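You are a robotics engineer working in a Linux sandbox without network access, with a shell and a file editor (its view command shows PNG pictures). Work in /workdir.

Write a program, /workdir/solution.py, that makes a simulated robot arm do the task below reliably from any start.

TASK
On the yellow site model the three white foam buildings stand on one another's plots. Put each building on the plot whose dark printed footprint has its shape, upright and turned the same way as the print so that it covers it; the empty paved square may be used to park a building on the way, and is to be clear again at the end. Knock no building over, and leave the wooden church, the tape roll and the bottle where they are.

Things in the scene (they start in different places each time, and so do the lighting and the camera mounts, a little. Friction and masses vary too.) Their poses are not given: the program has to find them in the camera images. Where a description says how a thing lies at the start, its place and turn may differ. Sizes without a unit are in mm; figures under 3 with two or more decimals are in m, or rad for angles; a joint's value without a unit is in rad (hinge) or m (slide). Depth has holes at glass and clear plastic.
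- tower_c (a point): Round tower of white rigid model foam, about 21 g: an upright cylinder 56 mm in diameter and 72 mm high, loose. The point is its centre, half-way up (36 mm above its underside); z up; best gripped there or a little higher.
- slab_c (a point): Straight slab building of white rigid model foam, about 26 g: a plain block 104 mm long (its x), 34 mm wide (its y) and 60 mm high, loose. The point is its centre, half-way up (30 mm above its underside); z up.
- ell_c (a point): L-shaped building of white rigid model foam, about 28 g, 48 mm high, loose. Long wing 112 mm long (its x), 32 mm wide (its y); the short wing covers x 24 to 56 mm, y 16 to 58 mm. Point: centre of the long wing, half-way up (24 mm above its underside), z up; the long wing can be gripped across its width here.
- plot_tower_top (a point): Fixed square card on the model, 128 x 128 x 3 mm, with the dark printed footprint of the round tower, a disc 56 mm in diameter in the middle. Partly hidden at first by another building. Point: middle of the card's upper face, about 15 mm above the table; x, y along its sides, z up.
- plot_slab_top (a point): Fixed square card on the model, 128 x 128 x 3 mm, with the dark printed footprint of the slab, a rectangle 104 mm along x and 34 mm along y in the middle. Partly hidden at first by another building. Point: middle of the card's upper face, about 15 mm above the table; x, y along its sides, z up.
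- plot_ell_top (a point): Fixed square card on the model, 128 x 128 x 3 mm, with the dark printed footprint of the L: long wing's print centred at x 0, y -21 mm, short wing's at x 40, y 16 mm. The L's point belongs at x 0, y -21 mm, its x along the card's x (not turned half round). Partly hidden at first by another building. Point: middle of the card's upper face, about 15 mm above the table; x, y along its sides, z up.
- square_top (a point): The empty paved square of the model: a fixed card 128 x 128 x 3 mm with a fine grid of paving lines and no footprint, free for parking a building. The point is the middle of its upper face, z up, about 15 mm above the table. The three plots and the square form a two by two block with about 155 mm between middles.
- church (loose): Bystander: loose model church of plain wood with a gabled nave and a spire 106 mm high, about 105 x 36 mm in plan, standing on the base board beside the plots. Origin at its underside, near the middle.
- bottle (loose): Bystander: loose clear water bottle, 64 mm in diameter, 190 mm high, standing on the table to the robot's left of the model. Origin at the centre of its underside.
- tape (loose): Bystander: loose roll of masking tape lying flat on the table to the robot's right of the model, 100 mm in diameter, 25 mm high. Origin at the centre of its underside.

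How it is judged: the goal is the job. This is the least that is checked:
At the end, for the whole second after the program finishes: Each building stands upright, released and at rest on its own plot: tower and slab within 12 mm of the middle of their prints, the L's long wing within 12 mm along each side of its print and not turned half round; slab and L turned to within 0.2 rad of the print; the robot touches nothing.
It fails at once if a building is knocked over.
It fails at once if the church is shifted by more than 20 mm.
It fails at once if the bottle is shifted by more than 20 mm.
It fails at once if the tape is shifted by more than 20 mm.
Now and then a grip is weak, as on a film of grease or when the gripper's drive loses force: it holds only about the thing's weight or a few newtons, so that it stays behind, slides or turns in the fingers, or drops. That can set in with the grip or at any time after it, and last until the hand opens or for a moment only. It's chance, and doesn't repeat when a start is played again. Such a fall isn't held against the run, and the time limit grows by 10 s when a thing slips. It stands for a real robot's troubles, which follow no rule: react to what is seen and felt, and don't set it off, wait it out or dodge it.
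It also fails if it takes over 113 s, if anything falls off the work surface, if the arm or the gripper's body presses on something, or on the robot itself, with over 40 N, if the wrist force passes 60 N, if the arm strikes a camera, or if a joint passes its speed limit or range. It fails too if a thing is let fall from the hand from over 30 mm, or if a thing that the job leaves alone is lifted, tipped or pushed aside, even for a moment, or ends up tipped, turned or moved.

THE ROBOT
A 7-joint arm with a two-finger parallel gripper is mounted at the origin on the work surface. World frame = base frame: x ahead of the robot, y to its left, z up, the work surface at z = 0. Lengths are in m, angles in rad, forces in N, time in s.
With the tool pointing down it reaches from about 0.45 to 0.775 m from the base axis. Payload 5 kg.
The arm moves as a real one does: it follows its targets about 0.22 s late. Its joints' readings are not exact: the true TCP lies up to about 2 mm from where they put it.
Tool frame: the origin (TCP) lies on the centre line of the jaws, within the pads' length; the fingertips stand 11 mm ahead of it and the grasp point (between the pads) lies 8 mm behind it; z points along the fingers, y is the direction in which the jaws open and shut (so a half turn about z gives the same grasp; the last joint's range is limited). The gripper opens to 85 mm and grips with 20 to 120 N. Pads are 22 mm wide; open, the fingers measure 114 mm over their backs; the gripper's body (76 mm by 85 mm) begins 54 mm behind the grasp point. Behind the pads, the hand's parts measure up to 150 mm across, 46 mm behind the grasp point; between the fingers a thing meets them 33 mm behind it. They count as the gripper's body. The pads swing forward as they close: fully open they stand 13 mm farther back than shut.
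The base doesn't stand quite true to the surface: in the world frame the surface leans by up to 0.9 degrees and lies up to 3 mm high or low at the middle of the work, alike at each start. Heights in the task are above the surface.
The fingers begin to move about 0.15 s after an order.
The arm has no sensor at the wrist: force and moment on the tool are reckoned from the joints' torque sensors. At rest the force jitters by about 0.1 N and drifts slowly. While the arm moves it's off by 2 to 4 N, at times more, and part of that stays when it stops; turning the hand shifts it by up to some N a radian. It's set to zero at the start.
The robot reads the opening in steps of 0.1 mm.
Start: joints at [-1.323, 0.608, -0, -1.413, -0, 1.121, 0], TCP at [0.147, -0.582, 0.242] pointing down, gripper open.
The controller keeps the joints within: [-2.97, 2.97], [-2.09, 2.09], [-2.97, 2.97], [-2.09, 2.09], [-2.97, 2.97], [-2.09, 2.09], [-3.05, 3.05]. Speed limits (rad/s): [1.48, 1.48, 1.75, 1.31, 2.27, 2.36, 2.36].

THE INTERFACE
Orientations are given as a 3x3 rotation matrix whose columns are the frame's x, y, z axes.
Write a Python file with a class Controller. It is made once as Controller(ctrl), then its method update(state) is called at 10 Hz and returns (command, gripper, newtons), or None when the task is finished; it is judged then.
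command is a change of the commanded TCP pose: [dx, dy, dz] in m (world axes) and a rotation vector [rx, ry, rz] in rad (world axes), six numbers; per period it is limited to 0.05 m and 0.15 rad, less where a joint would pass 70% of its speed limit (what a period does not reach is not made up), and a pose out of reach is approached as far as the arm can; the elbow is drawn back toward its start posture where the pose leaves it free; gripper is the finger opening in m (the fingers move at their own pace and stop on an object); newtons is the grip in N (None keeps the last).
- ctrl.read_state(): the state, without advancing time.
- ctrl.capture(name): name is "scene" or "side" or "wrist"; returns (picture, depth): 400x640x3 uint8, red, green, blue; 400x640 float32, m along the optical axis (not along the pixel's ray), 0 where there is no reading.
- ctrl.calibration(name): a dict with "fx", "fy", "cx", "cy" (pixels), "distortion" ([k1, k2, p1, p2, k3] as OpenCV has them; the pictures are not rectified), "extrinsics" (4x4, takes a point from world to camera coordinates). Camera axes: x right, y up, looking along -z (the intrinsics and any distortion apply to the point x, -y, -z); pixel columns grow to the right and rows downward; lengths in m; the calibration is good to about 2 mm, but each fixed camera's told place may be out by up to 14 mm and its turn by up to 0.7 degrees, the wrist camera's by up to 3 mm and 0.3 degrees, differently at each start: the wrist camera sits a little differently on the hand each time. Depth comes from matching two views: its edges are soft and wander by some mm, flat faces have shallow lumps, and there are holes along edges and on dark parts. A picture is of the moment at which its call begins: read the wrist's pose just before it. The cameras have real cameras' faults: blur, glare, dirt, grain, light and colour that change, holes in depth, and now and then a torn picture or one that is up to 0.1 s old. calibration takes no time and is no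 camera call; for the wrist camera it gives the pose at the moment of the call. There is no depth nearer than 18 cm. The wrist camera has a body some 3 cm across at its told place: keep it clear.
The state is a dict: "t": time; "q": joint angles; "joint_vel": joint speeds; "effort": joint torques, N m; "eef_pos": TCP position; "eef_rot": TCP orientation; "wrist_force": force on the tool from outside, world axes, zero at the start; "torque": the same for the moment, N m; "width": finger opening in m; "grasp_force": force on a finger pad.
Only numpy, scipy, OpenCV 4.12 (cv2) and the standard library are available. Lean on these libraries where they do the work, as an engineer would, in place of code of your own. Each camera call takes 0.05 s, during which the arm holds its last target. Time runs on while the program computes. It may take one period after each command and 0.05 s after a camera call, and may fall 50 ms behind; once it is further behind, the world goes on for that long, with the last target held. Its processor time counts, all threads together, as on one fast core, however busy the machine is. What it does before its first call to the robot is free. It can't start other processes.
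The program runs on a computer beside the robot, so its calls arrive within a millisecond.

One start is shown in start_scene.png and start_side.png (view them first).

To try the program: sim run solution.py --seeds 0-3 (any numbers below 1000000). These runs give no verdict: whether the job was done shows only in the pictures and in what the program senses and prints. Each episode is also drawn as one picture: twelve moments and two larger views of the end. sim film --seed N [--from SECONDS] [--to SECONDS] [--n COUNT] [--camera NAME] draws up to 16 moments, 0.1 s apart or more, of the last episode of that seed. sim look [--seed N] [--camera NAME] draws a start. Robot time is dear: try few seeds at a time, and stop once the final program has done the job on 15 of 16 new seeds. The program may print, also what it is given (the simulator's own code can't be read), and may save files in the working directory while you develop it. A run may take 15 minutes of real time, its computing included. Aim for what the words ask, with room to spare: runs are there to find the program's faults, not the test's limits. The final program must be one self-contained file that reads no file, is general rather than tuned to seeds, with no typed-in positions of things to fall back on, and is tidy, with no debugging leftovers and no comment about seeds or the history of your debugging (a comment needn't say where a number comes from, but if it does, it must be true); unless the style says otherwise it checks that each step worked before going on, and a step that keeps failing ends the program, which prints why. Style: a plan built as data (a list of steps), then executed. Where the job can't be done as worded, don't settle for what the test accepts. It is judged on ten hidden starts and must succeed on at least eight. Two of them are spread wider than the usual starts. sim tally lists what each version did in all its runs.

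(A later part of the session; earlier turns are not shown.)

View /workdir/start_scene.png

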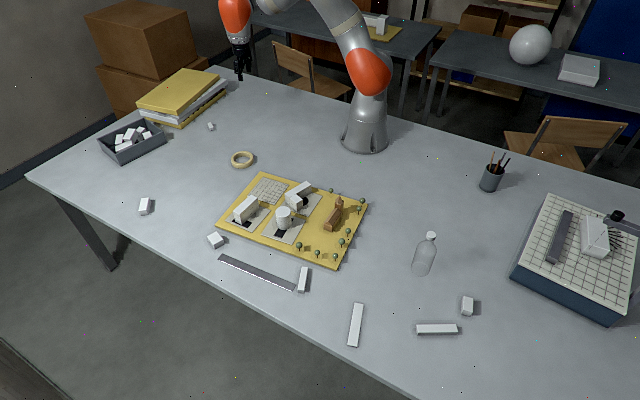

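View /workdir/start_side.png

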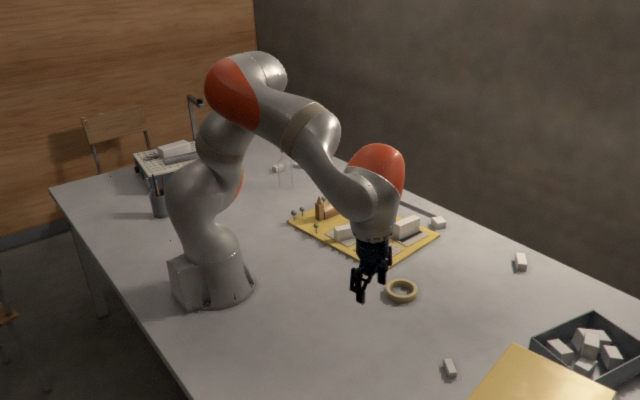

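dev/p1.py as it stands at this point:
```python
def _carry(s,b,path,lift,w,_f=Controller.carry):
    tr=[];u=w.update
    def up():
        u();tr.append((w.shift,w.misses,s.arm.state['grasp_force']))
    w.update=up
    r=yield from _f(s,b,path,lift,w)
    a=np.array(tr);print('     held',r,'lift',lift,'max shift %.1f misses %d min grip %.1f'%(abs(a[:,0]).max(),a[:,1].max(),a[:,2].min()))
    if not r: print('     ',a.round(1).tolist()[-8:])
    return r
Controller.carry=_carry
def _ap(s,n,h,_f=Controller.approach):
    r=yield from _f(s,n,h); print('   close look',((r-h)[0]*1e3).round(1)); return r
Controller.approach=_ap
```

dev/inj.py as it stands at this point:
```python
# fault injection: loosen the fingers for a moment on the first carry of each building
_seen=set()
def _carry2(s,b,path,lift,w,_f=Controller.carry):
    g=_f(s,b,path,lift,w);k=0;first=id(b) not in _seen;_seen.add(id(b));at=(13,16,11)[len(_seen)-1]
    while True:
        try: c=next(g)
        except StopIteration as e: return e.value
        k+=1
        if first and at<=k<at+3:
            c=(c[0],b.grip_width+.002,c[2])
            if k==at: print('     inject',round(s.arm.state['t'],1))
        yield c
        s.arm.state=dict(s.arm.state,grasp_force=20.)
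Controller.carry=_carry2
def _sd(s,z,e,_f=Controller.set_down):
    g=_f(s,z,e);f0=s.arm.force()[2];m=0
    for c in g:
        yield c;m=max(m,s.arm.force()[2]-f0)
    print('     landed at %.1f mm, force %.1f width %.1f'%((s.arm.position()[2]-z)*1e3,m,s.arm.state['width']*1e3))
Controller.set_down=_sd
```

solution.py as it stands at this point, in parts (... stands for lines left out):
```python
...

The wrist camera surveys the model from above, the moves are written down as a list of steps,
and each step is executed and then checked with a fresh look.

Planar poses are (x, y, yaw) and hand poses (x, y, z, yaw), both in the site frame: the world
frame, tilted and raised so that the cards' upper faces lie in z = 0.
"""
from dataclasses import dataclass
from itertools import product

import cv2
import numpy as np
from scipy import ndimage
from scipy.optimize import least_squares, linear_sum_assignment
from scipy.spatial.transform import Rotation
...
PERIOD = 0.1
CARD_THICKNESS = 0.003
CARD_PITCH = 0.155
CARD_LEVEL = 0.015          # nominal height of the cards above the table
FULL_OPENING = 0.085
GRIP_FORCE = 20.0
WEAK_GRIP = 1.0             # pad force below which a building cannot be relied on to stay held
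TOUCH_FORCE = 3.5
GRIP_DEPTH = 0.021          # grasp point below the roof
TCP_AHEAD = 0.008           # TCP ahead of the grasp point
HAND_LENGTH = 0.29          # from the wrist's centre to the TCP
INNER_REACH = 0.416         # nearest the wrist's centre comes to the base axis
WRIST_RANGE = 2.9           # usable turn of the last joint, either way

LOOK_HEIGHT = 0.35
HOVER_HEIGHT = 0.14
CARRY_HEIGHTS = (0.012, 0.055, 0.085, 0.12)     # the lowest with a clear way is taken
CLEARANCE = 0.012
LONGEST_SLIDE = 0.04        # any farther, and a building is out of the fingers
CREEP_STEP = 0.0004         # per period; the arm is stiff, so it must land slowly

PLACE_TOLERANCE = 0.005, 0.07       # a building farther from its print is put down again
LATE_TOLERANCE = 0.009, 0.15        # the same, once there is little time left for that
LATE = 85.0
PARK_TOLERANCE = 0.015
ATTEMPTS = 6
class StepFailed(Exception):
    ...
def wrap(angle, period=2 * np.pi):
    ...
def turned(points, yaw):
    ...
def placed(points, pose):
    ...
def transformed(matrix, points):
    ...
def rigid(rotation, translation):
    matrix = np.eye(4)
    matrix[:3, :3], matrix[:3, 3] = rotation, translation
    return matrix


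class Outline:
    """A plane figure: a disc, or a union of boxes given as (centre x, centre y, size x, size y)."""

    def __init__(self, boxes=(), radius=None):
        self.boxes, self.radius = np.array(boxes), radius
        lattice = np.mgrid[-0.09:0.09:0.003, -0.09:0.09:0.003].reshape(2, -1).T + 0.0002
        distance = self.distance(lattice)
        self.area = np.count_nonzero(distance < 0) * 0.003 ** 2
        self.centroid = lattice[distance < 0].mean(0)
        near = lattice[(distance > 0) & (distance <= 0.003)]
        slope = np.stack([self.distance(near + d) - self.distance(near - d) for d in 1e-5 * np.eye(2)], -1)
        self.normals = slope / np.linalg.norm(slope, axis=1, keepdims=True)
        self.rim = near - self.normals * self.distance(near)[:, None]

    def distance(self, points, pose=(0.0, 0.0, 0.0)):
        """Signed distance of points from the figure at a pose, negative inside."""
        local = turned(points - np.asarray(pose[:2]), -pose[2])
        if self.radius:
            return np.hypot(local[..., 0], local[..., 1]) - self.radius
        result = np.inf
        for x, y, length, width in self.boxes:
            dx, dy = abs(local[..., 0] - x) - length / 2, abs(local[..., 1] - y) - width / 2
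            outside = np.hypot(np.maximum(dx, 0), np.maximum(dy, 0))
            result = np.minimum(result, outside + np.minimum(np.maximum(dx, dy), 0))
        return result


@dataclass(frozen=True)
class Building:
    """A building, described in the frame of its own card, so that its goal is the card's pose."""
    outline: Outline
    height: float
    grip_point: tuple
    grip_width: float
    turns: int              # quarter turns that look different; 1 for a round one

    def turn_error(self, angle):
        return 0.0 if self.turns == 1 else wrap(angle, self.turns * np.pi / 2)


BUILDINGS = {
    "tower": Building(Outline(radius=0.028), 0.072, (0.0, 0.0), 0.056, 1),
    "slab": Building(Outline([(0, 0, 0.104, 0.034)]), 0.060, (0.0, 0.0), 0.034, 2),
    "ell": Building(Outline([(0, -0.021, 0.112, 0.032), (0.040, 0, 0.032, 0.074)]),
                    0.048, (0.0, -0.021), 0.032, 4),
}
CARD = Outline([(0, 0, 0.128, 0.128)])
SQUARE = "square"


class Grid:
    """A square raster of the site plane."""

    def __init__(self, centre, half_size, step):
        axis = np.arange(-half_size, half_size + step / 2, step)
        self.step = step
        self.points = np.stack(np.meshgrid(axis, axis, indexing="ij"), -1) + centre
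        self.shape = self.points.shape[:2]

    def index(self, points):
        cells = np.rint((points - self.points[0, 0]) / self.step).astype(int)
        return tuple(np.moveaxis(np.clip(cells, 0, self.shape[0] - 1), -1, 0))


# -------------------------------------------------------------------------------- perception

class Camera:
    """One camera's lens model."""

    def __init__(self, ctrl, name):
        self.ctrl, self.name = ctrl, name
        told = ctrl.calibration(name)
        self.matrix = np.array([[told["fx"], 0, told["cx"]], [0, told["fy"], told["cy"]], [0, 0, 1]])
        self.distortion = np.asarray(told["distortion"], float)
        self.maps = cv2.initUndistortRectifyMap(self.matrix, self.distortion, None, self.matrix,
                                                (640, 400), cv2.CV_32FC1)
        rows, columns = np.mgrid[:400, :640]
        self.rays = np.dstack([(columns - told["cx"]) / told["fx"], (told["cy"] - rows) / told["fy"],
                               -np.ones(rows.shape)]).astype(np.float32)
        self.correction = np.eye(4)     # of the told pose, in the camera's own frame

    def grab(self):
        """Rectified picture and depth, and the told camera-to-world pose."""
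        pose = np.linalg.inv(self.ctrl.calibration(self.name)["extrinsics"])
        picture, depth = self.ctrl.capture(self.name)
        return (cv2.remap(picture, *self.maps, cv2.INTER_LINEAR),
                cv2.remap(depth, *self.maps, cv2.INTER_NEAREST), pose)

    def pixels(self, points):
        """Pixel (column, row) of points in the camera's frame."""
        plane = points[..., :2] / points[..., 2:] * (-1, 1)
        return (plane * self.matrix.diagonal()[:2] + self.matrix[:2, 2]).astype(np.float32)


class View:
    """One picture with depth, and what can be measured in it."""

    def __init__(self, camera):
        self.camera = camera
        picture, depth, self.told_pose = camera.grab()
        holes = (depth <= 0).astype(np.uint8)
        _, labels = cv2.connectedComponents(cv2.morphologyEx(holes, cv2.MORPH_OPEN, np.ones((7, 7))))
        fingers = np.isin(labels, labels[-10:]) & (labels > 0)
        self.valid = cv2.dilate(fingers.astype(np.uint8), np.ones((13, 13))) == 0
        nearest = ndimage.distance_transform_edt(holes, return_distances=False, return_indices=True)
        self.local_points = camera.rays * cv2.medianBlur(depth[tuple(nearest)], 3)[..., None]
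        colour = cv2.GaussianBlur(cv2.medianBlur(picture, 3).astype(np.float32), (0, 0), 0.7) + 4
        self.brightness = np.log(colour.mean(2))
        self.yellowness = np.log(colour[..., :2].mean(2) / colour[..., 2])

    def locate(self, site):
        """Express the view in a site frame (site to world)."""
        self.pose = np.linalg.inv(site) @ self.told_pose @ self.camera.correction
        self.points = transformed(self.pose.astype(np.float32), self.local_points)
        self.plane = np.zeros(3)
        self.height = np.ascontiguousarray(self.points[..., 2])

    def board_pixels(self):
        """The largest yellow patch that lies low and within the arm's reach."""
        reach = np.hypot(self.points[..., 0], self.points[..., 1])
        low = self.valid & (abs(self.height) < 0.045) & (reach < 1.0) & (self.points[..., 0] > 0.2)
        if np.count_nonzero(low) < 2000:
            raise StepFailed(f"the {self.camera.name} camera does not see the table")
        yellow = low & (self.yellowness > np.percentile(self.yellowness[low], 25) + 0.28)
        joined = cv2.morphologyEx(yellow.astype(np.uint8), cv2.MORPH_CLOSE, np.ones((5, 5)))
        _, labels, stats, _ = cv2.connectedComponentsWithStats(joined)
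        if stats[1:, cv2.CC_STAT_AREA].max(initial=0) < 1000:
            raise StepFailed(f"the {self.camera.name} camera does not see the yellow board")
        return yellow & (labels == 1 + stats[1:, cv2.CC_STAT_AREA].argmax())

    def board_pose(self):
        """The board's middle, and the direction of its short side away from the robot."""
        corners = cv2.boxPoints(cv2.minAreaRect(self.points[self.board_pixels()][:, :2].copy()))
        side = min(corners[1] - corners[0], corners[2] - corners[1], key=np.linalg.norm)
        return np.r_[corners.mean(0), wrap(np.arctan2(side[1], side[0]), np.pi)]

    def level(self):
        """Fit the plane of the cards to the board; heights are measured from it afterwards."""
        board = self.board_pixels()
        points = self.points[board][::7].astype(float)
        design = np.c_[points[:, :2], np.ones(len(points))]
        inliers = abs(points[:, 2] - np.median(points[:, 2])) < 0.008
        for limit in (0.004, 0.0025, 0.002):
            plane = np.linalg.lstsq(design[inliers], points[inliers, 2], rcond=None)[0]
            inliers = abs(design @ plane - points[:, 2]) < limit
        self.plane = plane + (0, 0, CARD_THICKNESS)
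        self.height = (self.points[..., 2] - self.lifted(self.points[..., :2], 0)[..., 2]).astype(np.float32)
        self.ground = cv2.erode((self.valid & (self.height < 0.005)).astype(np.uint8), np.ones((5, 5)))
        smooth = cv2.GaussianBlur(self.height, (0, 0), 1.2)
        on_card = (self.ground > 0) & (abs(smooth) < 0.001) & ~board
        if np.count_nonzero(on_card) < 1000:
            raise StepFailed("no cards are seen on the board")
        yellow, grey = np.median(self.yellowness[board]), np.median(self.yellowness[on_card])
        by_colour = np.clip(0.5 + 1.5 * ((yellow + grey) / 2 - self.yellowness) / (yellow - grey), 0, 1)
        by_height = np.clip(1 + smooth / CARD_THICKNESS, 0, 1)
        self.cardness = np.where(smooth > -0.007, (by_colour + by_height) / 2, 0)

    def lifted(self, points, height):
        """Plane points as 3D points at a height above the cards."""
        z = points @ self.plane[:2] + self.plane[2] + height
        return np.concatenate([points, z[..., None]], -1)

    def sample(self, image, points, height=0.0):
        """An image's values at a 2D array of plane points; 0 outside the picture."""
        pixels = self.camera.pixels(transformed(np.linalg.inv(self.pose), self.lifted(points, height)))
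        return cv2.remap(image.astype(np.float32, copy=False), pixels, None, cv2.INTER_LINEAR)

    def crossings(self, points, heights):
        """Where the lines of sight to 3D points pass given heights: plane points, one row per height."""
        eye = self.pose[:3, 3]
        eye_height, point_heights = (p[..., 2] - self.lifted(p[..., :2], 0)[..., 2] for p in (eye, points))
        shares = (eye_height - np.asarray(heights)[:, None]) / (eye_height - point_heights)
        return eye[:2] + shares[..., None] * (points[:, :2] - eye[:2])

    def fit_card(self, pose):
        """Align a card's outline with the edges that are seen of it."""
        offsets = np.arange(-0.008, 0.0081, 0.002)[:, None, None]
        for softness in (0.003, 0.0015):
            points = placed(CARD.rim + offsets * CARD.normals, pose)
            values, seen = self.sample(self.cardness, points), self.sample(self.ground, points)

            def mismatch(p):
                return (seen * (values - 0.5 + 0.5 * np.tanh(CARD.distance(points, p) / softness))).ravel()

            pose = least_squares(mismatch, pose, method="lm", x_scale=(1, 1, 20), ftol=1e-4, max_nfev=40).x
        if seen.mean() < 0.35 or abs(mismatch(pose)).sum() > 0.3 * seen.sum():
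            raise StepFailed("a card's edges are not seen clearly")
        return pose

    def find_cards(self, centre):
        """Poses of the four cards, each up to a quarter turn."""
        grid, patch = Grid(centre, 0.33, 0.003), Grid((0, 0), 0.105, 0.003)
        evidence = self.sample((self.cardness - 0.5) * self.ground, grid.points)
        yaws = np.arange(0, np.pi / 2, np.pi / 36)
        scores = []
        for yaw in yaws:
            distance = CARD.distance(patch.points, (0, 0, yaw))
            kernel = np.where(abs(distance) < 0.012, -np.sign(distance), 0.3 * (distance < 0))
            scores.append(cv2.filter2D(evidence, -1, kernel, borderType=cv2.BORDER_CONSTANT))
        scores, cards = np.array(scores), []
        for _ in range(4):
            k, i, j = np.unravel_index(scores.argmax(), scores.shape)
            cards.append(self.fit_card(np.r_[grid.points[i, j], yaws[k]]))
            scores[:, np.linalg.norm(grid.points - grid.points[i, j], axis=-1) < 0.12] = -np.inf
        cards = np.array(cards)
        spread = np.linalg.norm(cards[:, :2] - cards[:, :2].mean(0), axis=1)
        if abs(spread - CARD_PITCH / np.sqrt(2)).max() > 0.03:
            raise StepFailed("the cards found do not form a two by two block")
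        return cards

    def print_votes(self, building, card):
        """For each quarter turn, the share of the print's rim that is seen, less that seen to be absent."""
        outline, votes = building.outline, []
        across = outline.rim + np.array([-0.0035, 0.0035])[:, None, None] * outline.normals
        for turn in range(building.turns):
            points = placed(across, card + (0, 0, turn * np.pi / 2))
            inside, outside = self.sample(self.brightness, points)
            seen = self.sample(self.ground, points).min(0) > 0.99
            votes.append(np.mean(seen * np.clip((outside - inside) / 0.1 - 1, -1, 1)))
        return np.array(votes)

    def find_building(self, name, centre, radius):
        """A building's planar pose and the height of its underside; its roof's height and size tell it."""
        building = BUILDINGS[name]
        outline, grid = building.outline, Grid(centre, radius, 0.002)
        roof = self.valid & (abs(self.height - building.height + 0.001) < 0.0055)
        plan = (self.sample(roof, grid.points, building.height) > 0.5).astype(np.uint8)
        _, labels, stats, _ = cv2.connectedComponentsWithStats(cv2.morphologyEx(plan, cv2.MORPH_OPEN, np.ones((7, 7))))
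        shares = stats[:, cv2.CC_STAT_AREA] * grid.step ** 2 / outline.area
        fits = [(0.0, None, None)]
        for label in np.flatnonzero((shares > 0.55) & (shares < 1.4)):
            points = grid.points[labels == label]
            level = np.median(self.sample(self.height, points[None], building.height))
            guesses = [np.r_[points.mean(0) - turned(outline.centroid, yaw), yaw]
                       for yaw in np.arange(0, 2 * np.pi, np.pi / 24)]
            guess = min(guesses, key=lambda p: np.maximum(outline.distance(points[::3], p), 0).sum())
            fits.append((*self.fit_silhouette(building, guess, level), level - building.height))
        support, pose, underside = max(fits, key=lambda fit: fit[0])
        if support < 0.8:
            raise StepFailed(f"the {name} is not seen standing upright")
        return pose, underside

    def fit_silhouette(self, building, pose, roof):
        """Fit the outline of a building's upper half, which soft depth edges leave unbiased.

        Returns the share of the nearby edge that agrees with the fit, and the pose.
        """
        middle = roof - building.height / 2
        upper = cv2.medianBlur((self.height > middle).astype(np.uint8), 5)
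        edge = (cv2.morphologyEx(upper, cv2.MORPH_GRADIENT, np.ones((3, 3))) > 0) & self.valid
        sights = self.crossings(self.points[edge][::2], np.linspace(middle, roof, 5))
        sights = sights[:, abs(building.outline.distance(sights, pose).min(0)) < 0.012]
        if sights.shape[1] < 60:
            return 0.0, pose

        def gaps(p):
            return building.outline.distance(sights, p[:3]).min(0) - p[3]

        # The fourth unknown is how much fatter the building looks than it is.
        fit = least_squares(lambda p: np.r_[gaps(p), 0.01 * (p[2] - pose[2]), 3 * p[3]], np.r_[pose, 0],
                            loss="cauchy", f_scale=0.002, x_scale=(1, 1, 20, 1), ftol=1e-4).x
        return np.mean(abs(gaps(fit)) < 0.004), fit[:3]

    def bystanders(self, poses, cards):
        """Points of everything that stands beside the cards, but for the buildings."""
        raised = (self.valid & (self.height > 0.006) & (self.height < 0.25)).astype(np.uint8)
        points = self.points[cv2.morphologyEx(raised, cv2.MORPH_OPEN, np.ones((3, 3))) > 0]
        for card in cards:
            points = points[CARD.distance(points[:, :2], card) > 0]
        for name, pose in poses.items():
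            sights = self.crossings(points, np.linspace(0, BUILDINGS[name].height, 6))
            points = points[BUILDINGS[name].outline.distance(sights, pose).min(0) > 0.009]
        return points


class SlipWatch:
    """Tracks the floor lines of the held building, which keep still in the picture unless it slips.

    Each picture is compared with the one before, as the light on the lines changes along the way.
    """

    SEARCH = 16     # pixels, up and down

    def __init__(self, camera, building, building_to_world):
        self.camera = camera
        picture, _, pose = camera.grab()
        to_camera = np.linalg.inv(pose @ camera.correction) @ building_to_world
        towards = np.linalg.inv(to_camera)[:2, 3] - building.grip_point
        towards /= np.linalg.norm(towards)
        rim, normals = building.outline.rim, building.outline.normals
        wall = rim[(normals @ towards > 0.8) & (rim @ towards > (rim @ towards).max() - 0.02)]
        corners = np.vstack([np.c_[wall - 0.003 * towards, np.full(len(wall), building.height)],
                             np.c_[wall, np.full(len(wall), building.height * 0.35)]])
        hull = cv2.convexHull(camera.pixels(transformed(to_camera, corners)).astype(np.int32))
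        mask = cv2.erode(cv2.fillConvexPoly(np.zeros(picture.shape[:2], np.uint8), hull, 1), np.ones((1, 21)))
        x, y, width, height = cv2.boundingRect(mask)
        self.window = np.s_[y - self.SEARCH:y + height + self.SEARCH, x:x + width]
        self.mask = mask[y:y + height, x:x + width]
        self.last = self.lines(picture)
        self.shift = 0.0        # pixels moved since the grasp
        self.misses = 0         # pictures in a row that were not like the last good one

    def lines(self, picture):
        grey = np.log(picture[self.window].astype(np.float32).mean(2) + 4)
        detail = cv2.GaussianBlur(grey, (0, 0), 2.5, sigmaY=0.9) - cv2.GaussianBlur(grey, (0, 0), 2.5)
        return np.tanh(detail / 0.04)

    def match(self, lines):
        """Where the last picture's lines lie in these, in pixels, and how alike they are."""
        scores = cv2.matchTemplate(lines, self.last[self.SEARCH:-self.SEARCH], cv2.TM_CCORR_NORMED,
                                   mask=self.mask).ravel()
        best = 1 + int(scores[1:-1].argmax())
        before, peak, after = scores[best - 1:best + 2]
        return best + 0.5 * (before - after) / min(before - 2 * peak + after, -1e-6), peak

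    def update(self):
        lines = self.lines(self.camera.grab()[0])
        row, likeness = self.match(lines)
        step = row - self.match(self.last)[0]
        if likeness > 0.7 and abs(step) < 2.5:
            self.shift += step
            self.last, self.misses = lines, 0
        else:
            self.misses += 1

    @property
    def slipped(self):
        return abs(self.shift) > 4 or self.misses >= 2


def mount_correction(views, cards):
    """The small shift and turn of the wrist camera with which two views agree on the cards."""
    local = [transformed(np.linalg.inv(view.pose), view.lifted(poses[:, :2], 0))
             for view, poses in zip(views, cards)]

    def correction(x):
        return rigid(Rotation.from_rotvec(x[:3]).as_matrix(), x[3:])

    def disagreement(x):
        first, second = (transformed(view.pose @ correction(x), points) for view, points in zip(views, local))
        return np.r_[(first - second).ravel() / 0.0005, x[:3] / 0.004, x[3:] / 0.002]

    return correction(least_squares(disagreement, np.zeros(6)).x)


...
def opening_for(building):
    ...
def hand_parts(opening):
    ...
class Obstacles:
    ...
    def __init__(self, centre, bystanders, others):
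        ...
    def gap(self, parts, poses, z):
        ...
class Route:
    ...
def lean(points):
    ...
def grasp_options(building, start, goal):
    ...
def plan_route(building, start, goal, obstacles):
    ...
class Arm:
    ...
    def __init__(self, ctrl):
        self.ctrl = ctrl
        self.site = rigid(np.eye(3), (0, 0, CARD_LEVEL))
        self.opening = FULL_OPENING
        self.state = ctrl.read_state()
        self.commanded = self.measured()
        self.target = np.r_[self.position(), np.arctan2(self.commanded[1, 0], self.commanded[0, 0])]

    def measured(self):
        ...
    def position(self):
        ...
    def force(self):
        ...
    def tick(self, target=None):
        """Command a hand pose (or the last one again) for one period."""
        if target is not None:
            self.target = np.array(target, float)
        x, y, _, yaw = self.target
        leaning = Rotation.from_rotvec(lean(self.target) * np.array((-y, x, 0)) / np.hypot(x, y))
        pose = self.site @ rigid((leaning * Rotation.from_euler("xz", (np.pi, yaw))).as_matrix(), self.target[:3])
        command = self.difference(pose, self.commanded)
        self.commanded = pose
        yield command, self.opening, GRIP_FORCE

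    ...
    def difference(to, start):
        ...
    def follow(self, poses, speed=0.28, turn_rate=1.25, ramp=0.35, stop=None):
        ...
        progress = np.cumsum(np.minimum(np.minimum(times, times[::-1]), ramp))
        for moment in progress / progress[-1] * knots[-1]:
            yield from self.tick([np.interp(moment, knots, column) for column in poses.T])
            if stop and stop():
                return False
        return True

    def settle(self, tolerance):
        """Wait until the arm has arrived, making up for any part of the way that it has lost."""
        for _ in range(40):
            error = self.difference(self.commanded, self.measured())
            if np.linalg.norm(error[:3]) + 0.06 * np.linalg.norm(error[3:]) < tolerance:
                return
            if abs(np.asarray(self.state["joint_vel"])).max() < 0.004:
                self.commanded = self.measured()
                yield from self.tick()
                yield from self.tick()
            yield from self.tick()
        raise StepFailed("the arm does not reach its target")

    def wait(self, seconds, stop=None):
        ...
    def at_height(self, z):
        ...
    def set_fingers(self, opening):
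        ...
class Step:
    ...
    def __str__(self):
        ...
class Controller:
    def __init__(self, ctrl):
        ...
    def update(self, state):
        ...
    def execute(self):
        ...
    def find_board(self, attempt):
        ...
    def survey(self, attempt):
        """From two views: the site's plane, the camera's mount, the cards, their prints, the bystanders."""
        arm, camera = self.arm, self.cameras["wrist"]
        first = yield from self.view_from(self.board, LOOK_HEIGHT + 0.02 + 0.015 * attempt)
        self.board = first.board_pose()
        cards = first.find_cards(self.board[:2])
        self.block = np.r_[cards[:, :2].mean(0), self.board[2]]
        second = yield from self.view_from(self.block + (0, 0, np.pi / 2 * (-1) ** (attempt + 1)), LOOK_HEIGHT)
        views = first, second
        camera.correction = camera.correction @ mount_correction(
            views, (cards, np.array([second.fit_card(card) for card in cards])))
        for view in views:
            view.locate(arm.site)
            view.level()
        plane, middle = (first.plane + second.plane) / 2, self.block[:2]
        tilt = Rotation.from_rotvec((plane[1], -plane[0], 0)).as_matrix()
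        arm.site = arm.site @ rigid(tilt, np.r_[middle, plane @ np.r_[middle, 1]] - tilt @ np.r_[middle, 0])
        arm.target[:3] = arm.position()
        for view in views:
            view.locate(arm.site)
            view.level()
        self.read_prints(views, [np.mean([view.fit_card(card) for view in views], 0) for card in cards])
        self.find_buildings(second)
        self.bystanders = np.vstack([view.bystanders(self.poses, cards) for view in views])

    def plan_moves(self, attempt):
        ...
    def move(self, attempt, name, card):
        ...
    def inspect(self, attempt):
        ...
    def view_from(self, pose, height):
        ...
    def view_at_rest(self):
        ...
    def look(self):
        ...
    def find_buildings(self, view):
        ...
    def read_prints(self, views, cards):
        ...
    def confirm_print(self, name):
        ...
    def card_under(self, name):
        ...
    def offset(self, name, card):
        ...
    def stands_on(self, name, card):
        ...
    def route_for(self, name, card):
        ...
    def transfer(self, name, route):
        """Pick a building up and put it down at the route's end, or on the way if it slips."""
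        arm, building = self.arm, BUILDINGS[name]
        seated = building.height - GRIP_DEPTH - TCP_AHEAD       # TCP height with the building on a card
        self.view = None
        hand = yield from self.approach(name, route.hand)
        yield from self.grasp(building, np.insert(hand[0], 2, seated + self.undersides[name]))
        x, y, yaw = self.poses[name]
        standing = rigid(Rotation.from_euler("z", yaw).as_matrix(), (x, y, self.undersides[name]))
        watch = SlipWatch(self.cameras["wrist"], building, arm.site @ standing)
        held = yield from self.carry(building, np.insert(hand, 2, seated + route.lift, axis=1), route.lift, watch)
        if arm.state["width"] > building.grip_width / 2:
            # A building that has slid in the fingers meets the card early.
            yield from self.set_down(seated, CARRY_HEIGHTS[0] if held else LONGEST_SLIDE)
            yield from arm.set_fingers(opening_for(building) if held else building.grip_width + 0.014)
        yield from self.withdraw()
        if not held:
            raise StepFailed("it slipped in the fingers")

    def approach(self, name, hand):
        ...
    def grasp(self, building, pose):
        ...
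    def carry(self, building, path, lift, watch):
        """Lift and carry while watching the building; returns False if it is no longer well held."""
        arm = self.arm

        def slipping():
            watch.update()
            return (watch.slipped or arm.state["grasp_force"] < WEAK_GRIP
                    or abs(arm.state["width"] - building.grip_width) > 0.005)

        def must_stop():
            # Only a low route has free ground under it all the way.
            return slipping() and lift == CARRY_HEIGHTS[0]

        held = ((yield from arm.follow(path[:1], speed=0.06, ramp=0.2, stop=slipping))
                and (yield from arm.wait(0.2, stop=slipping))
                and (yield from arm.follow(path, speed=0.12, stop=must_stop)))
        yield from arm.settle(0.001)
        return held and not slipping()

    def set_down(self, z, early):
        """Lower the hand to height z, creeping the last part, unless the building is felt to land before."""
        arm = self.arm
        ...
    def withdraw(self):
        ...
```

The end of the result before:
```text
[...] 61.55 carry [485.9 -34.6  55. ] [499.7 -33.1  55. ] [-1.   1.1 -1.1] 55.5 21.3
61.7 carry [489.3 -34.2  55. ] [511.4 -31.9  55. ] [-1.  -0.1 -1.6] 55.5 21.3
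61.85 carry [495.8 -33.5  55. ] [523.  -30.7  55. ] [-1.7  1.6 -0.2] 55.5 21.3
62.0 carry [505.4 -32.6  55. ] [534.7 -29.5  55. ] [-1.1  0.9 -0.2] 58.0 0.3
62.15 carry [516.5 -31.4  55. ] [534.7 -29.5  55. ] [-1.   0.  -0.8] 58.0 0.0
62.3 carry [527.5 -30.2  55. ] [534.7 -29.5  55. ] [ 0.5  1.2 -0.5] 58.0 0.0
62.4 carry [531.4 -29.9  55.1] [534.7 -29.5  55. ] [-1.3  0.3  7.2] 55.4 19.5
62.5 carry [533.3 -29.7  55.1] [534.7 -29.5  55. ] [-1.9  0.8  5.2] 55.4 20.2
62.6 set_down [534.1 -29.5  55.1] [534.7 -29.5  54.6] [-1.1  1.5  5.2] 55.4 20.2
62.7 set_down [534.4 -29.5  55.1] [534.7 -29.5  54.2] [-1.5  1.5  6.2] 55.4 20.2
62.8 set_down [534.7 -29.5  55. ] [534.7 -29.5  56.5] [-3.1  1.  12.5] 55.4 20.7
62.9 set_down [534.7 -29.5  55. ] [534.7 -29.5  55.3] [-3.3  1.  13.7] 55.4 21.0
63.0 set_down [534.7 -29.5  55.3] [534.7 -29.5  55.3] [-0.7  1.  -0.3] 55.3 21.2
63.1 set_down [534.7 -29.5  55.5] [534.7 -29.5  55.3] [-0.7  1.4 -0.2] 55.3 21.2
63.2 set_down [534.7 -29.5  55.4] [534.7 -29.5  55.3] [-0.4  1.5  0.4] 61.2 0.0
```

```bash
cd /workdir; python3 - <<'E'
s=open('solution.py').read()
def rep(a,b):
    global s
    assert s.count(a)==1,(s.count(a),a); s=s.replace(a,b)
def between(a,b,new):
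    global s
    i=s.index(a); j=s.index(b,i) if b else len(s); s=s[:i]+new+s[j:]
rep("CARRY_HEIGHTS = (0.012,","CARRY_HEIGHTS = (0.02,")
rep("LONGEST_SLIDE = 0.04 ","LANDING_HEIGHT = 0.009      # a well-held building is lowered at a creep from here\nLONGEST_SLIDE = 0.04 ")
rep("CARRY_HEIGHTS[0] if held else LONGEST_SLIDE","LANDING_HEIGHT if held else LONGEST_SLIDE")
rep("from dataclasses","from collections import deque\nfrom dataclasses")
rep('''        self.misses = 0         # pictures in a row that were not like the last good one
''','')
between('    def update(self):\n        lines','def mount_correction(','''    def slipped(self):
        """Look again. A picture unlike the last may be a torn one, so it takes two of those."""
        for _ in range(2):
            lines = self.lines(self.camera.grab()[0])
            row, likeness = self.match(lines)
            step = row - self.match(self.last)[0]
            if likeness > 0.7 and abs(step) < 2.0:
                self.last = lines
                self.shift += step
                return abs(self.shift) > 2.5
        return True


''')
rep('''self.commanded[0, 0])]
''','''self.commanded[0, 0])]
        self.trail = deque(maxlen=4)    # the last targets; the lagging arm is near the oldest
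''')
rep('''        x, y, _, yaw = self.target
''','''        self.trail.append(self.target)
        x, y, _, yaw = self.target
''')
rep('''    def settle(self''','''    def halt(self):
        """Stop short by taking back the targets that the arm has not yet reached."""
        yield from self.follow([self.trail[0]], turn_rate=1.45, ramp=0.001)

    def settle(self''')
rep('''            watch.update()
            return (watch.slipped or arm.state["grasp_force"] < WEAK_GRIP
                    or abs(arm.state["width"] - building.grip_width) > 0.005)
''','''            return (arm.state["grasp_force"] < WEAK_GRIP or abs(arm.state["width"] - building.grip_width) > 0.005
                    or watch.slipped())
''')
rep('''        held = ((yield from arm.follow(path[:1], speed=0.06, ramp=0.2, stop=slipping))
                and (yield from arm.wait(0.2, stop=slipping))
                and (yield from arm.follow(path, speed=0.12, stop=must_stop)))
''','''        held = ((yield from arm.follow(path[:1], speed=0.08, ramp=0.2, stop=slipping))
                and (yield from arm.wait(0.2, stop=slipping))
                and (yield from arm.follow(path, speed=0.095, ramp=0.25, stop=must_stop))
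                and (yield from arm.wait(0.2, stop=must_stop)))
        if not held:
            yield from arm.halt()
''')
open('solution.py','w').write(s)
s=open('dev/p1.py').read()
s=s.replace("""tr=[];u=w.update
    def up():
        u();tr.append((w.shift,w.misses,s.arm.state['grasp_force']))
    w.update=up""","""tr=[(0,0,s.arm.state['grasp_force'])];u=w.slipped
    def up():
        r=u();tr.append((w.shift,r,s.arm.state['grasp_force']));return r
    w.slipped=up""")
open('dev/p1.py','w').write(s)
s=open('dev/inj.py').read()
s=s.replace("at=(13,16,11)","at=(15,17,16)")
open('dev/inj.py','w').write(s)
E
cat solution.py dev/patch.py dev/p1.py dev/inj.py > dev/run.py; rm dev/r_*; sim run dev/run.py --seeds 5,12
```

```text
seed 5: ran (96.05 s, 1.5 s of it while the program computed)
  peaks (forces smoothed over 0.04 s; joint_speed as a share of its limit): {'wrist_N': 23.0, 'joint_speed': 0.57}
  printed:
      0.1 s  find_board: done
      6.4 s  survey: done
    Plan: move ell square; move tower tower; move slab slab; move ell ell; inspect
      6.4 s  plan_moves: done
       close look [ 1.1 -0.4 -6.8]
       carry ('carry', 10.8, ['ell']) width 0.0318 grip 20.3 q7 0.53 [[0.616, 0.157, 0.039, -0.255], [0.61, 0.085, 0.039, -0.208], [0.604, 0.013, 0.039, -0.16]]
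         held False lift 0.02 max shift 2.5 misses 1 min grip 20.0
          [[0.0, 0.0, 20.3], [-0.2, 0.0, 20.0], [-0.7, 0.0, 20.0], [-2.5, 1.0, 20.0]]
         landed at 0.4 mm, force 0.0 width 32.0
     13.2 s  move ell square: it slipped in the fingers
       close look [0.4 0.2 6.1]
       carry ('carry', 18.9, ['ell']) width 0.0318 grip 20.2 q7 0.49 [[0.616, 0.157, 0.039, -0.255], [0.61, 0.086, 0.039, -0.208], [0.603, 0.014, 0.039, -0.16]]
         held True lift 0.02 max shift 0.0 misses 0 min grip 20.0
         landed at 0.4 mm, force 2.0 width 31.8
     29.4 s  move ell square: done
       close look [-1.1  1.6  0. ]
       carry ('carry', 33.7, ['tower']) width 0.0555 grip 20.2 q7 -0.91 [[0.467, 0.211, 0.063, 1.403], [0.543, 0.198, 0.063, 1.403], [0.619, 0.186, 0.063, 1.403]]
         inject 36.1
         held False lift 0.02 max shift 0.0 misses 1 min grip 20.0
          [[-0.0, 0.0, 20.0], [-0.0, 0.0, 20.0], [-0.0, 0.0, 20.0], [-0.0, 0.0, 20.0], [-0.0, 0.0, 20.0], [-0.0, 0.0, 20.0], [-0.0, 0.0, 20.0], [-0.0, 1.0, 20.0]]
         landed at 20.3 mm, force 7.7 width 55.2
     38.8 s  move tower tower: it slipped in the fingers
       close look [-1.1  0.4  0. ]
       carry ('carry', 44.4, ['tower']) width 0.0555 grip 20.5 q7 -1.04 [[0.53, 0.201, 0.063, 1.388], [0.574, 0.193, 0.063, 1.388], [0.619, 0.185, 0.063, 1.388]]
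         held True lift 0.02 max shift 0.1 misses 0 min grip 20.0
         landed at 0.4 mm, force 1.8 width 55.5
     53.8 s  move tower tower: done
       close look [-0.7 -2.6  2.3]
       carry ('carry', 58.7, ['slab']) width 0.0338 grip 20.0 q7 0.5 [[0.447, 0.046, 0.051, -0.617], [0.455, 0.123, 0.051, -0.376], [0.464, 0.2, 0.051, -0.134]]
         inject 61.0
         held False lift 0.02 max shift 0.1 misses 1 min grip 20.0
          [[-0.0, 0.0, 20.0], [0.0, 0.0, 20.0], [0.0, 0.0, 20.0], [0.1, 0.0, 20.0], [0.1, 0.0, 20.0], [0.1, 0.0, 20.0], [0.1, 0.0, 20.0], [0.1, 1.0, 20.0]]
         landed at 20.3 mm, force 14.1 width 33.7
     63.6 s  move slab slab: it slipped in the fingers
       close look [-0.6 -0.8 14.9]
       carry ('carry', 69.3, ['slab']) width 0.0338 grip 20.2 q7 0.62 [[0.451, 0.101, 0.051, -0.454], [0.458, 0.152, 0.051, -0.294], [0.464, 0.202, 0.051, -0.134]]
         held True lift 0.02 max shift 0.1 misses 0 min grip 20.0
         landed at 0.4 mm, force 0.7 width 33.8
     79.1 s  move slab slab: done
       close look [ 0.8 -0.6  5. ]
       carry ('carry', 83.3, ['ell']) width 0.0318 grip 20.2 q7 0.16 [[0.603, 0.014, 0.039, -0.162], [0.526, 0.018, 0.039, -0.097], [0.449, 0.022, 0.039, -0.033]]
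         held True lift 0.02 max shift 0.1 misses 0 min grip 20.0
         landed at 0.4 mm, force 0.9 width 31.8
     93.9 s  move ell ell: done
    tower: 2.0 mm and 0.000 rad from its print
    slab: 0.9 mm and 0.003 rad from its print
    ell: 1.2 mm and 0.002 rad from its print
     93.9 s  inspect: done
    /workdir/dev/r_54698.pkl
seed 12: ran (96.24 s, 1.79 s of it while the program computed)
  peaks (forces smoothed over 0.04 s; joint_speed as a share of its limit): {'wrist_N': 19.03, 'joint_speed': 0.51}
  printed:
      0.1 s  find_board: done
      5.9 s  survey: done
    Plan: move tower square; move slab slab; move ell ell; move tower tower; inspect
      5.9 s  plan_moves: done
       close look [-1.1 -2.6  0. ]
       carry ('carry', 10.0, ['tower']) width 0.0555 grip 20.1 q7 1.33 [[0.472, -0.139, 0.063, -1.655], [0.541, -0.144, 0.063, -1.655], [0.611, -0.15, 0.063, -1.655]]
         inject 12.1
         held False lift 0.02 max shift 0.1 misses 1 min grip 20.0
          [[-0.0, 0.0, 20.0], [-0.0, 0.0, 20.0], [-0.0, 0.0, 20.0], [-0.1, 0.0, 20.0], [-0.0, 0.0, 20.0], [-0.1, 0.0, 20.0], [-0.0, 0.0, 20.0], [-0.0, 1.0, 20.0]]
         landed at 20.4 mm, force 7.1 width 55.0
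     14.7 s  move tower square: it slipped in the fingers
       close look [-1.2 -2.   0. ]
       carry ('carry', 20.3, ['tower']) width 0.0555 grip 20.3 q7 1.36 [[0.514, -0.142, 0.063, -1.644], [0.562, -0.146, 0.063, -1.644], [0.611, -0.15, 0.063, -1.644]]
         held True lift 0.02 max shift 0.1 misses 0 min grip 20.0
         landed at 0.4 mm, force 1.9 width 55.5
     29.9 s  move tower square: done
       close look [-0.4 -0.6 11.8]
       carry ('carry', 34.1, ['slab']) width 0.0338 grip 20.5 q7 0.6 [[0.488, 0.033, 0.051, -0.477], [0.474, -0.047, 0.051, -0.301], [0.461, -0.128, 0.051, -0.124]]
         inject 36.5
         held False lift 0.02 max shift 0.1 misses 1 min grip 20.0
          [[0.1, 0.0, 20.0], [0.1, 0.0, 20.0], [0.1, 0.0, 20.0], [0.1, 0.0, 20.0], [0.1, 0.0, 20.0], [0.1, 0.0, 20.0], [0.0, 0.0, 20.0], [0.0, 1.0, 20.0]]
         landed at 20.3 mm, force 13.0 width 33.5
     39.2 s  move slab slab: it slipped in the fingers
       close look [-0.5 -0.5 -1.4]
       carry ('carry', 45.0, ['slab']) width 0.0338 grip 20.6 q7 0.27 [[0.478, -0.029, 0.051, -0.347], [0.469, -0.079, 0.051, -0.236], [0.461, -0.128, 0.051, -0.124]]
         held True lift 0.02 max shift 0.0 misses 0 min grip 20.0
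         landed at 0.4 mm, force 1.8 width 33.8
     54.7 s  move slab slab: done
       close look [ 0.1  1.5 14.6]
       carry ('carry', 58.9, ['ell']) width 0.0318 grip 20.4 q7 -0.62 [[0.636, -0.02, 0.039, 0.607], [0.56, -0.007, 0.039, 0.233], [0.484, 0.009, 0.039, -0.141]]
         inject 61.2
         held False lift 0.02 max shift 0.2 misses 1 min grip 20.0
          [[-0.0, 0.0, 20.0], [-0.0, 0.0, 20.0], [-0.1, 0.0, 20.0], [-0.1, 0.0, 20.0], [-0.1, 0.0, 20.0], [-0.1, 0.0, 20.0], [-0.2, 0.0, 20.0], [-0.2, 1.0, 20.0]]
         landed at 20.3 mm, force 7.7 width 31.6
     64.0 s  move ell ell: it slipped in the fingers
       close look [-0.   0.6 -8.1]
       carry ('carry', 69.7, ['ell']) width 0.0318 grip 20.2 q7 -0.34 [[0.584, -0.011, 0.039, 0.314], [0.534, -0.002, 0.039, 0.086], [0.484, 0.008, 0.039, -0.141]]
         held True lift 0.02 max shift 0.2 misses 0 min grip 20.0
         landed at 0.4 mm, force 1.6 width 31.8
     79.6 s  move ell ell: done
       close look [ 0.9 -0.6  0. ]
       carry ('carry', 83.5, ['tower']) width 0.0555 grip 21.0 q7 -0.1 [[0.611, -0.15, 0.063, -0.161], [0.624, -0.071, 0.063, -0.161], [0.637, 0.008, 0.063, -0.161]]
         held True lift 0.02 max shift 0.0 misses 0 min grip 20.0
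         landed at 0.4 mm, force 1.7 width 55.5
     94.1 s  move tower tower: done
    tower: 2.3 mm and 0.000 rad from its print
    slab: 0.6 mm and 0.004 rad from its print
    ell: 0.7 mm and 0.005 rad from its print
     94.1 s  inspect: done
    /workdir/dev/r_56040.pkl
seed 5 drawn, picture: /workdir/pics/film_18_5.png
seed 12 drawn, picture: /workdir/pics/film_18_12.png
2 run
```

```bash
cd /workdir; python3 - <<'E'
s=open('solution.py').read()
def rep(a,b):
    global s
    assert s.count(a)==1,(s.count(a),a); s=s.replace(a,b)
rep('''        self.shift = 0.0        # pixels moved since the grasp
''','''        self.shift = 0.0        # pixels moved since the grasp
        self.blind = True       # unless two pictures taken at rest agree on the lines
        for _ in range(3):
            lines = self.lines(camera.grab()[0])
            self.blind, self.last = self.match(lines)[1] < 0.85, lines
            if not self.blind:
                break
''')
rep('''        self.blind = True       # unless two pictures taken at rest agree on the lines
        for _ in range(3):
''','''        for _ in range(3):      # blind unless two pictures taken at rest agree on the lines
''')
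rep('''        scores = cv2.matchTemplate(lines, self.last[self.SEARCH:-self.SEARCH], cv2.TM_CCORR_NORMED,
                                   mask=self.mask).ravel()
''','''        scores = cv2.matchTemplate(lines, self.last[self.SEARCH:-self.SEARCH], cv2.TM_CCORR_NORMED, mask=self.mask)
        scores = np.nan_to_num(scores.ravel(), posinf=0, neginf=0)
''')
rep('''so it takes two of those."""
''','''so it takes two of those."""
        if self.blind:
            return False
''')
rep("LANDING_HEIGHT if held else","LANDING_HEIGHT if held and not watch.blind else")
rep('''        self.block = np.r_[cards[:, :2].mean(0), self.board[2]]
''','''        middle = cards[:, :2].mean(0)
        diagonals = (cards[:, :2] - middle) @ (1, 1j)
        self.block = np.r_[middle, wrap(np.angle(np.sum(diagonals ** 4)) / 4 - np.pi / 4, np.pi / 2)]
''')
rep("plane, middle = (first.plane + second.plane) / 2, self.block[:2]","plane = (first.plane + second.plane) / 2")
open('solution.py','w').write(s)
E
python3 - <<'E'
import sys,glob,pickle,numpy as np,cv2
sys.path.insert(0,'/workdir');import solution as S
out=[]
for fn in glob.glob('/workdir/dev/r_*.pkl'):
    L=pickle.load(open(fn,'rb'));c=np.mean([v[:2] for v in L['cards'].values()],0)
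    o=S.Obstacles(c,L['by'],{n:L['cards'][n] for n in S.BUILDINGS})
    v=cv2.applyColorMap(np.clip(o.heights/.11*255,0,255).astype('u1'),cv2.COLORMAP_TURBO);v[o.heights==0]=255
    out.append(cv2.resize(v,None,fx=2,fy=2,interpolation=0))
cv2.imwrite('/workdir/dev/a.png',np.hstack(out))
E
rm dev/r_*
cat > dev/inj2.py <<'E'
# fault injection: loosen the fingers once the L has travelled a given way
_todo=[.033,.022]
def _carry2(s,b,path,lift,w,_f=Controller.carry):
    g=_f(s,b,path,lift,w);n=0;armed=b is BUILDINGS['ell'] and bool(_todo) and np.linalg.norm(path[0,:2]-path[-1,:2])>.13
    while True:
        try: c=next(g)
        except StopIteration as e: return e.value
        if armed and np.linalg.norm(s.arm.position()[:2]-path[0,:2])>_todo[0]:
            armed=False;n=3;_todo.pop(0);print('     inject',round(s.arm.state['t'],1))
        if n: c=(c[0],b.grip_width+.002,c[2]);n-=1
        yield c
Controller.carry=_carry2
E
sed -n '/^def _sd/,$p' dev/inj.py > dev/sd.py
cat solution.py dev/patch.py dev/p1.py dev/inj2.py dev/sd.py > dev/run.py; sim run dev/run.py --seeds 5
(cat solution.py dev/patch.py dev/p1.py dev/sd.py; echo 'INNER_REACH=0.445
_pr=plan_route
def plan_route(b,*a):
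    global CARRY_HEIGHTS
    k=CARRY_HEIGHTS
    if b is BUILDINGS["slab"]: CARRY_HEIGHTS=k[2:]
    try: return _pr(b,*a)
    finally: CARRY_HEIGHTS=k') > dev/run.py; sim run dev/run.py --seeds 1
```

View /workdir/dev/a.png

```text
seed 5: ran (107.48 s, 1.83 s of it while the program computed)
  peaks (forces smoothed over 0.04 s; joint_speed as a share of its limit): {'wrist_N': 21.41, 'joint_speed': 0.58}
  printed:
      0.1 s  find_board: done
      6.4 s  survey: done
    Plan: move ell square; move tower tower; move slab slab; move ell ell; inspect
      6.4 s  plan_moves: done
       close look [ 1.4 -0.6  6.1]
       carry ('carry', 11.0, ['ell']) width 0.0318 grip 20.3 q7 0.53 [[0.616, 0.157, 0.039, -0.256], [0.61, 0.085, 0.039, -0.209], [0.604, 0.013, 0.039, -0.161]]
         inject 13.2
         held False lift 0.02 max shift 0.0 misses 0 min grip 8.2
          [[0.0, 0.0, 8.3], [0.0, 0.0, 8.3], [0.0, 0.0, 8.3], [0.0, 0.0, 8.3], [0.0, 0.0, 8.3], [0.0, 0.0, 8.3], [0.0, 0.0, 8.3], [0.0, 0.0, 8.3]]
         landed at 20.3 mm, force 7.1 width 31.6
     15.8 s  move ell square: it slipped in the fingers
       close look [ 0.7 -0.6  1.9]
       carry ('carry', 21.6, ['ell']) width 0.0318 grip 20.9 q7 0.41 [[0.611, 0.113, 0.039, -0.24], [0.607, 0.063, 0.039, -0.201], [0.603, 0.013, 0.039, -0.161]]
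         held True lift 0.02 max shift 0.0 misses 0 min grip 20.8
         landed at 0.4 mm, force 1.7 width 31.8
     31.4 s  move ell square: done
       close look [-1.3  2.   0. ]
       carry ('carry', 35.7, ['tower']) width 0.0555 grip 20.3 q7 -0.91 [[0.467, 0.211, 0.063, 1.406], [0.543, 0.199, 0.063, 1.406], [0.619, 0.186, 0.063, 1.406]]
         held False lift 0.02 max shift 0.0 misses 1 min grip 7.2
          [[0.0, 0.0, 20.3], [-0.0, 0.0, 21.0], [-0.0, 0.0, 21.3], [-0.0, 0.0, 21.3], [-0.0, 0.0, 21.3], [0.0, 0.0, 7.2], [0.0, 1.0, 26.0]]
         landed at 4.0 mm, force 21.6 width 55.4
     41.3 s  move tower tower: it slipped in the fingers
       close look [-2.   0.4  0. ]
       carry ('carry', 47.0, ['tower']) width 0.0555 grip 20.3 q7 -0.99 [[0.468, 0.211, 0.063, 1.399], [0.543, 0.198, 0.063, 1.399], [0.619, 0.185, 0.063, 1.399]]
         held True lift 0.02 max shift 0.1 misses 0 min grip 20.3
         landed at 0.4 mm, force 3.4 width 55.5
     57.5 s  move tower tower: done
       close look [-0.9 -2.5  5.2]
       carry ('carry', 62.4, ['slab']) width 0.0338 grip 19.9 q7 0.49 [[0.446, 0.046, 0.051, -0.619], [0.455, 0.123, 0.051, -0.377], [0.464, 0.2, 0.051, -0.134]]
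         held False lift 0.02 max shift 0.0 misses 0 min grip 19.9
          [[0.0, 0.0, 19.9]]
         landed at 0.4 mm, force 0.0 width 33.9
     64.0 s  move slab slab: it slipped in the fingers
       close look [-0.4 -1.4  7.9]
       carry ('carry', 69.8, ['slab']) width 0.0338 grip 20.3 q7 0.62 [[0.446, 0.046, 0.051, -0.62], [0.455, 0.124, 0.051, -0.376], [0.463, 0.201, 0.051, -0.133]]
         held True lift 0.02 max shift 0.0 misses 0 min grip 19.9
         landed at 0.4 mm, force 1.2 width 33.8
     80.3 s  move slab slab: done
       close look [ 0.8 -0.4 -0.6]
       carry ('carry', 84.5, ['ell']) width 0.0318 grip 20.1 q7 0.15 [[0.603, 0.013, 0.039, -0.157], [0.526, 0.017, 0.039, -0.096], [0.45, 0.022, 0.039, -0.035]]
         inject 86.5
         held False lift 0.02 max shift 0.0 misses 0 min grip 19.9
          [[0.0, 0.0, 19.9], [0.0, 0.0, 19.9], [0.0, 0.0, 19.9], [-0.0, 0.0, 19.9], [0.0, 0.0, 19.9], [0.0, 0.0, 19.9], [-0.0, 0.0, 19.9], [-0.0, 0.0, 19.9]]
         landed at 20.3 mm, force 8.4 width 31.7
     89.2 s  move ell ell: it slipped in the fingers
       close look [ 1.2 -1.  -2.5]
       carry ('carry', 95.0, ['ell']) width 0.0318 grip 20.1 q7 0.12 [[0.57, 0.015, 0.039, -0.109], [0.51, 0.018, 0.039, -0.072], [0.45, 0.021, 0.039, -0.034]]
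         held True lift 0.02 max shift 0.0 misses 0 min grip 19.8
         landed at 0.4 mm, force 1.3 width 31.8
    105.2 s  move ell ell: done
    tower: 2.2 mm and 0.000 rad from its print
    slab: 1.0 mm and 0.007 rad from its print
    ell: 1.2 mm and 0.007 rad from its print
    105.2 s  inspect: done
    /workdir/dev/r_54698.pkl
seed 5 drawn, picture: /workdir/pics/film_19_5.png
1 run
seed 1: ran (74.59 s, 1.69 s of it while the program computed)
  peaks (forces smoothed over 0.04 s; joint_speed as a share of its limit): {'wrist_N': 25.62, 'joint_speed': 0.47}
  printed:
      0.2 s  find_board: done
      6.3 s  survey: done
    Plan: move slab square; move ell ell; move tower tower; move slab slab; inspect
      6.3 s  plan_moves: done
       close look [ -0.6  -0.3 -14.8]
       carry ('carry', 11.4, ['slab']) width 0.0339 grip 18.9 q7 -0.24 [[0.402, 0.153, 0.116, 0.731], [0.476, 0.169, 0.116, 0.435], [0.55, 0.186, 0.116, 0.138]]
         held True lift 0.085 max shift 0.1 misses 0 min grip 18.9
         landed at 2.1 mm, force 5.4 width 33.8
     24.2 s  move slab square: done
       close look [ -0.4  -0.7 -11.7]
       carry ('carry', 29.7, ['ell']) width 0.0326 grip 18.5 q7 2.29 [[0.428, 0.018, 0.039, -2.487], [0.421, 0.075, 0.039, -1.158], [0.405, 0.134, 0.039, 0.17]]
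         held True lift 0.02 max shift 0.3 misses 0 min grip 18.5
         landed at 4.9 mm, force 5.8 width 31.8
     40.2 s  move ell ell: done
       close look [ 0.2 -0.9  0. ]
       carry ('carry', 44.6, ['tower']) width 0.0555 grip 20.7 q7 1.43 [[0.577, 0.023, 0.063, -1.452], [0.502, 0.014, 0.063, -1.452], [0.427, 0.005, 0.063, -1.452]]
         held True lift 0.02 max shift 0.0 misses 0 min grip 20.7
         landed at 1.9 mm, force 26.2 width 55.5
     55.0 s  move tower tower: done
       close look [ 0.3 -0.2 10.2]
       carry ('carry', 59.5, ['slab']) width 0.0338 grip 20.4 q7 0.24 [[0.549, 0.186, 0.116, 0.145], [0.564, 0.112, 0.116, 0.165], [0.579, 0.037, 0.116, 0.184]]
         held True lift 0.085 max shift 0.0 misses 0 min grip 20.2
         landed at 0.4 mm, force 1.0 width 33.8
     72.4 s  move slab slab: done
    tower: 0.6 mm and 0.000 rad from its print
    slab: 0.9 mm and 0.001 rad from its print
    ell: 1.3 mm and 0.003 rad from its print
     72.4 s  inspect: done
    /workdir/dev/r_47573.pkl
seed 1 drawn, picture: /workdir/pics/film_20_1.png
1 run
```

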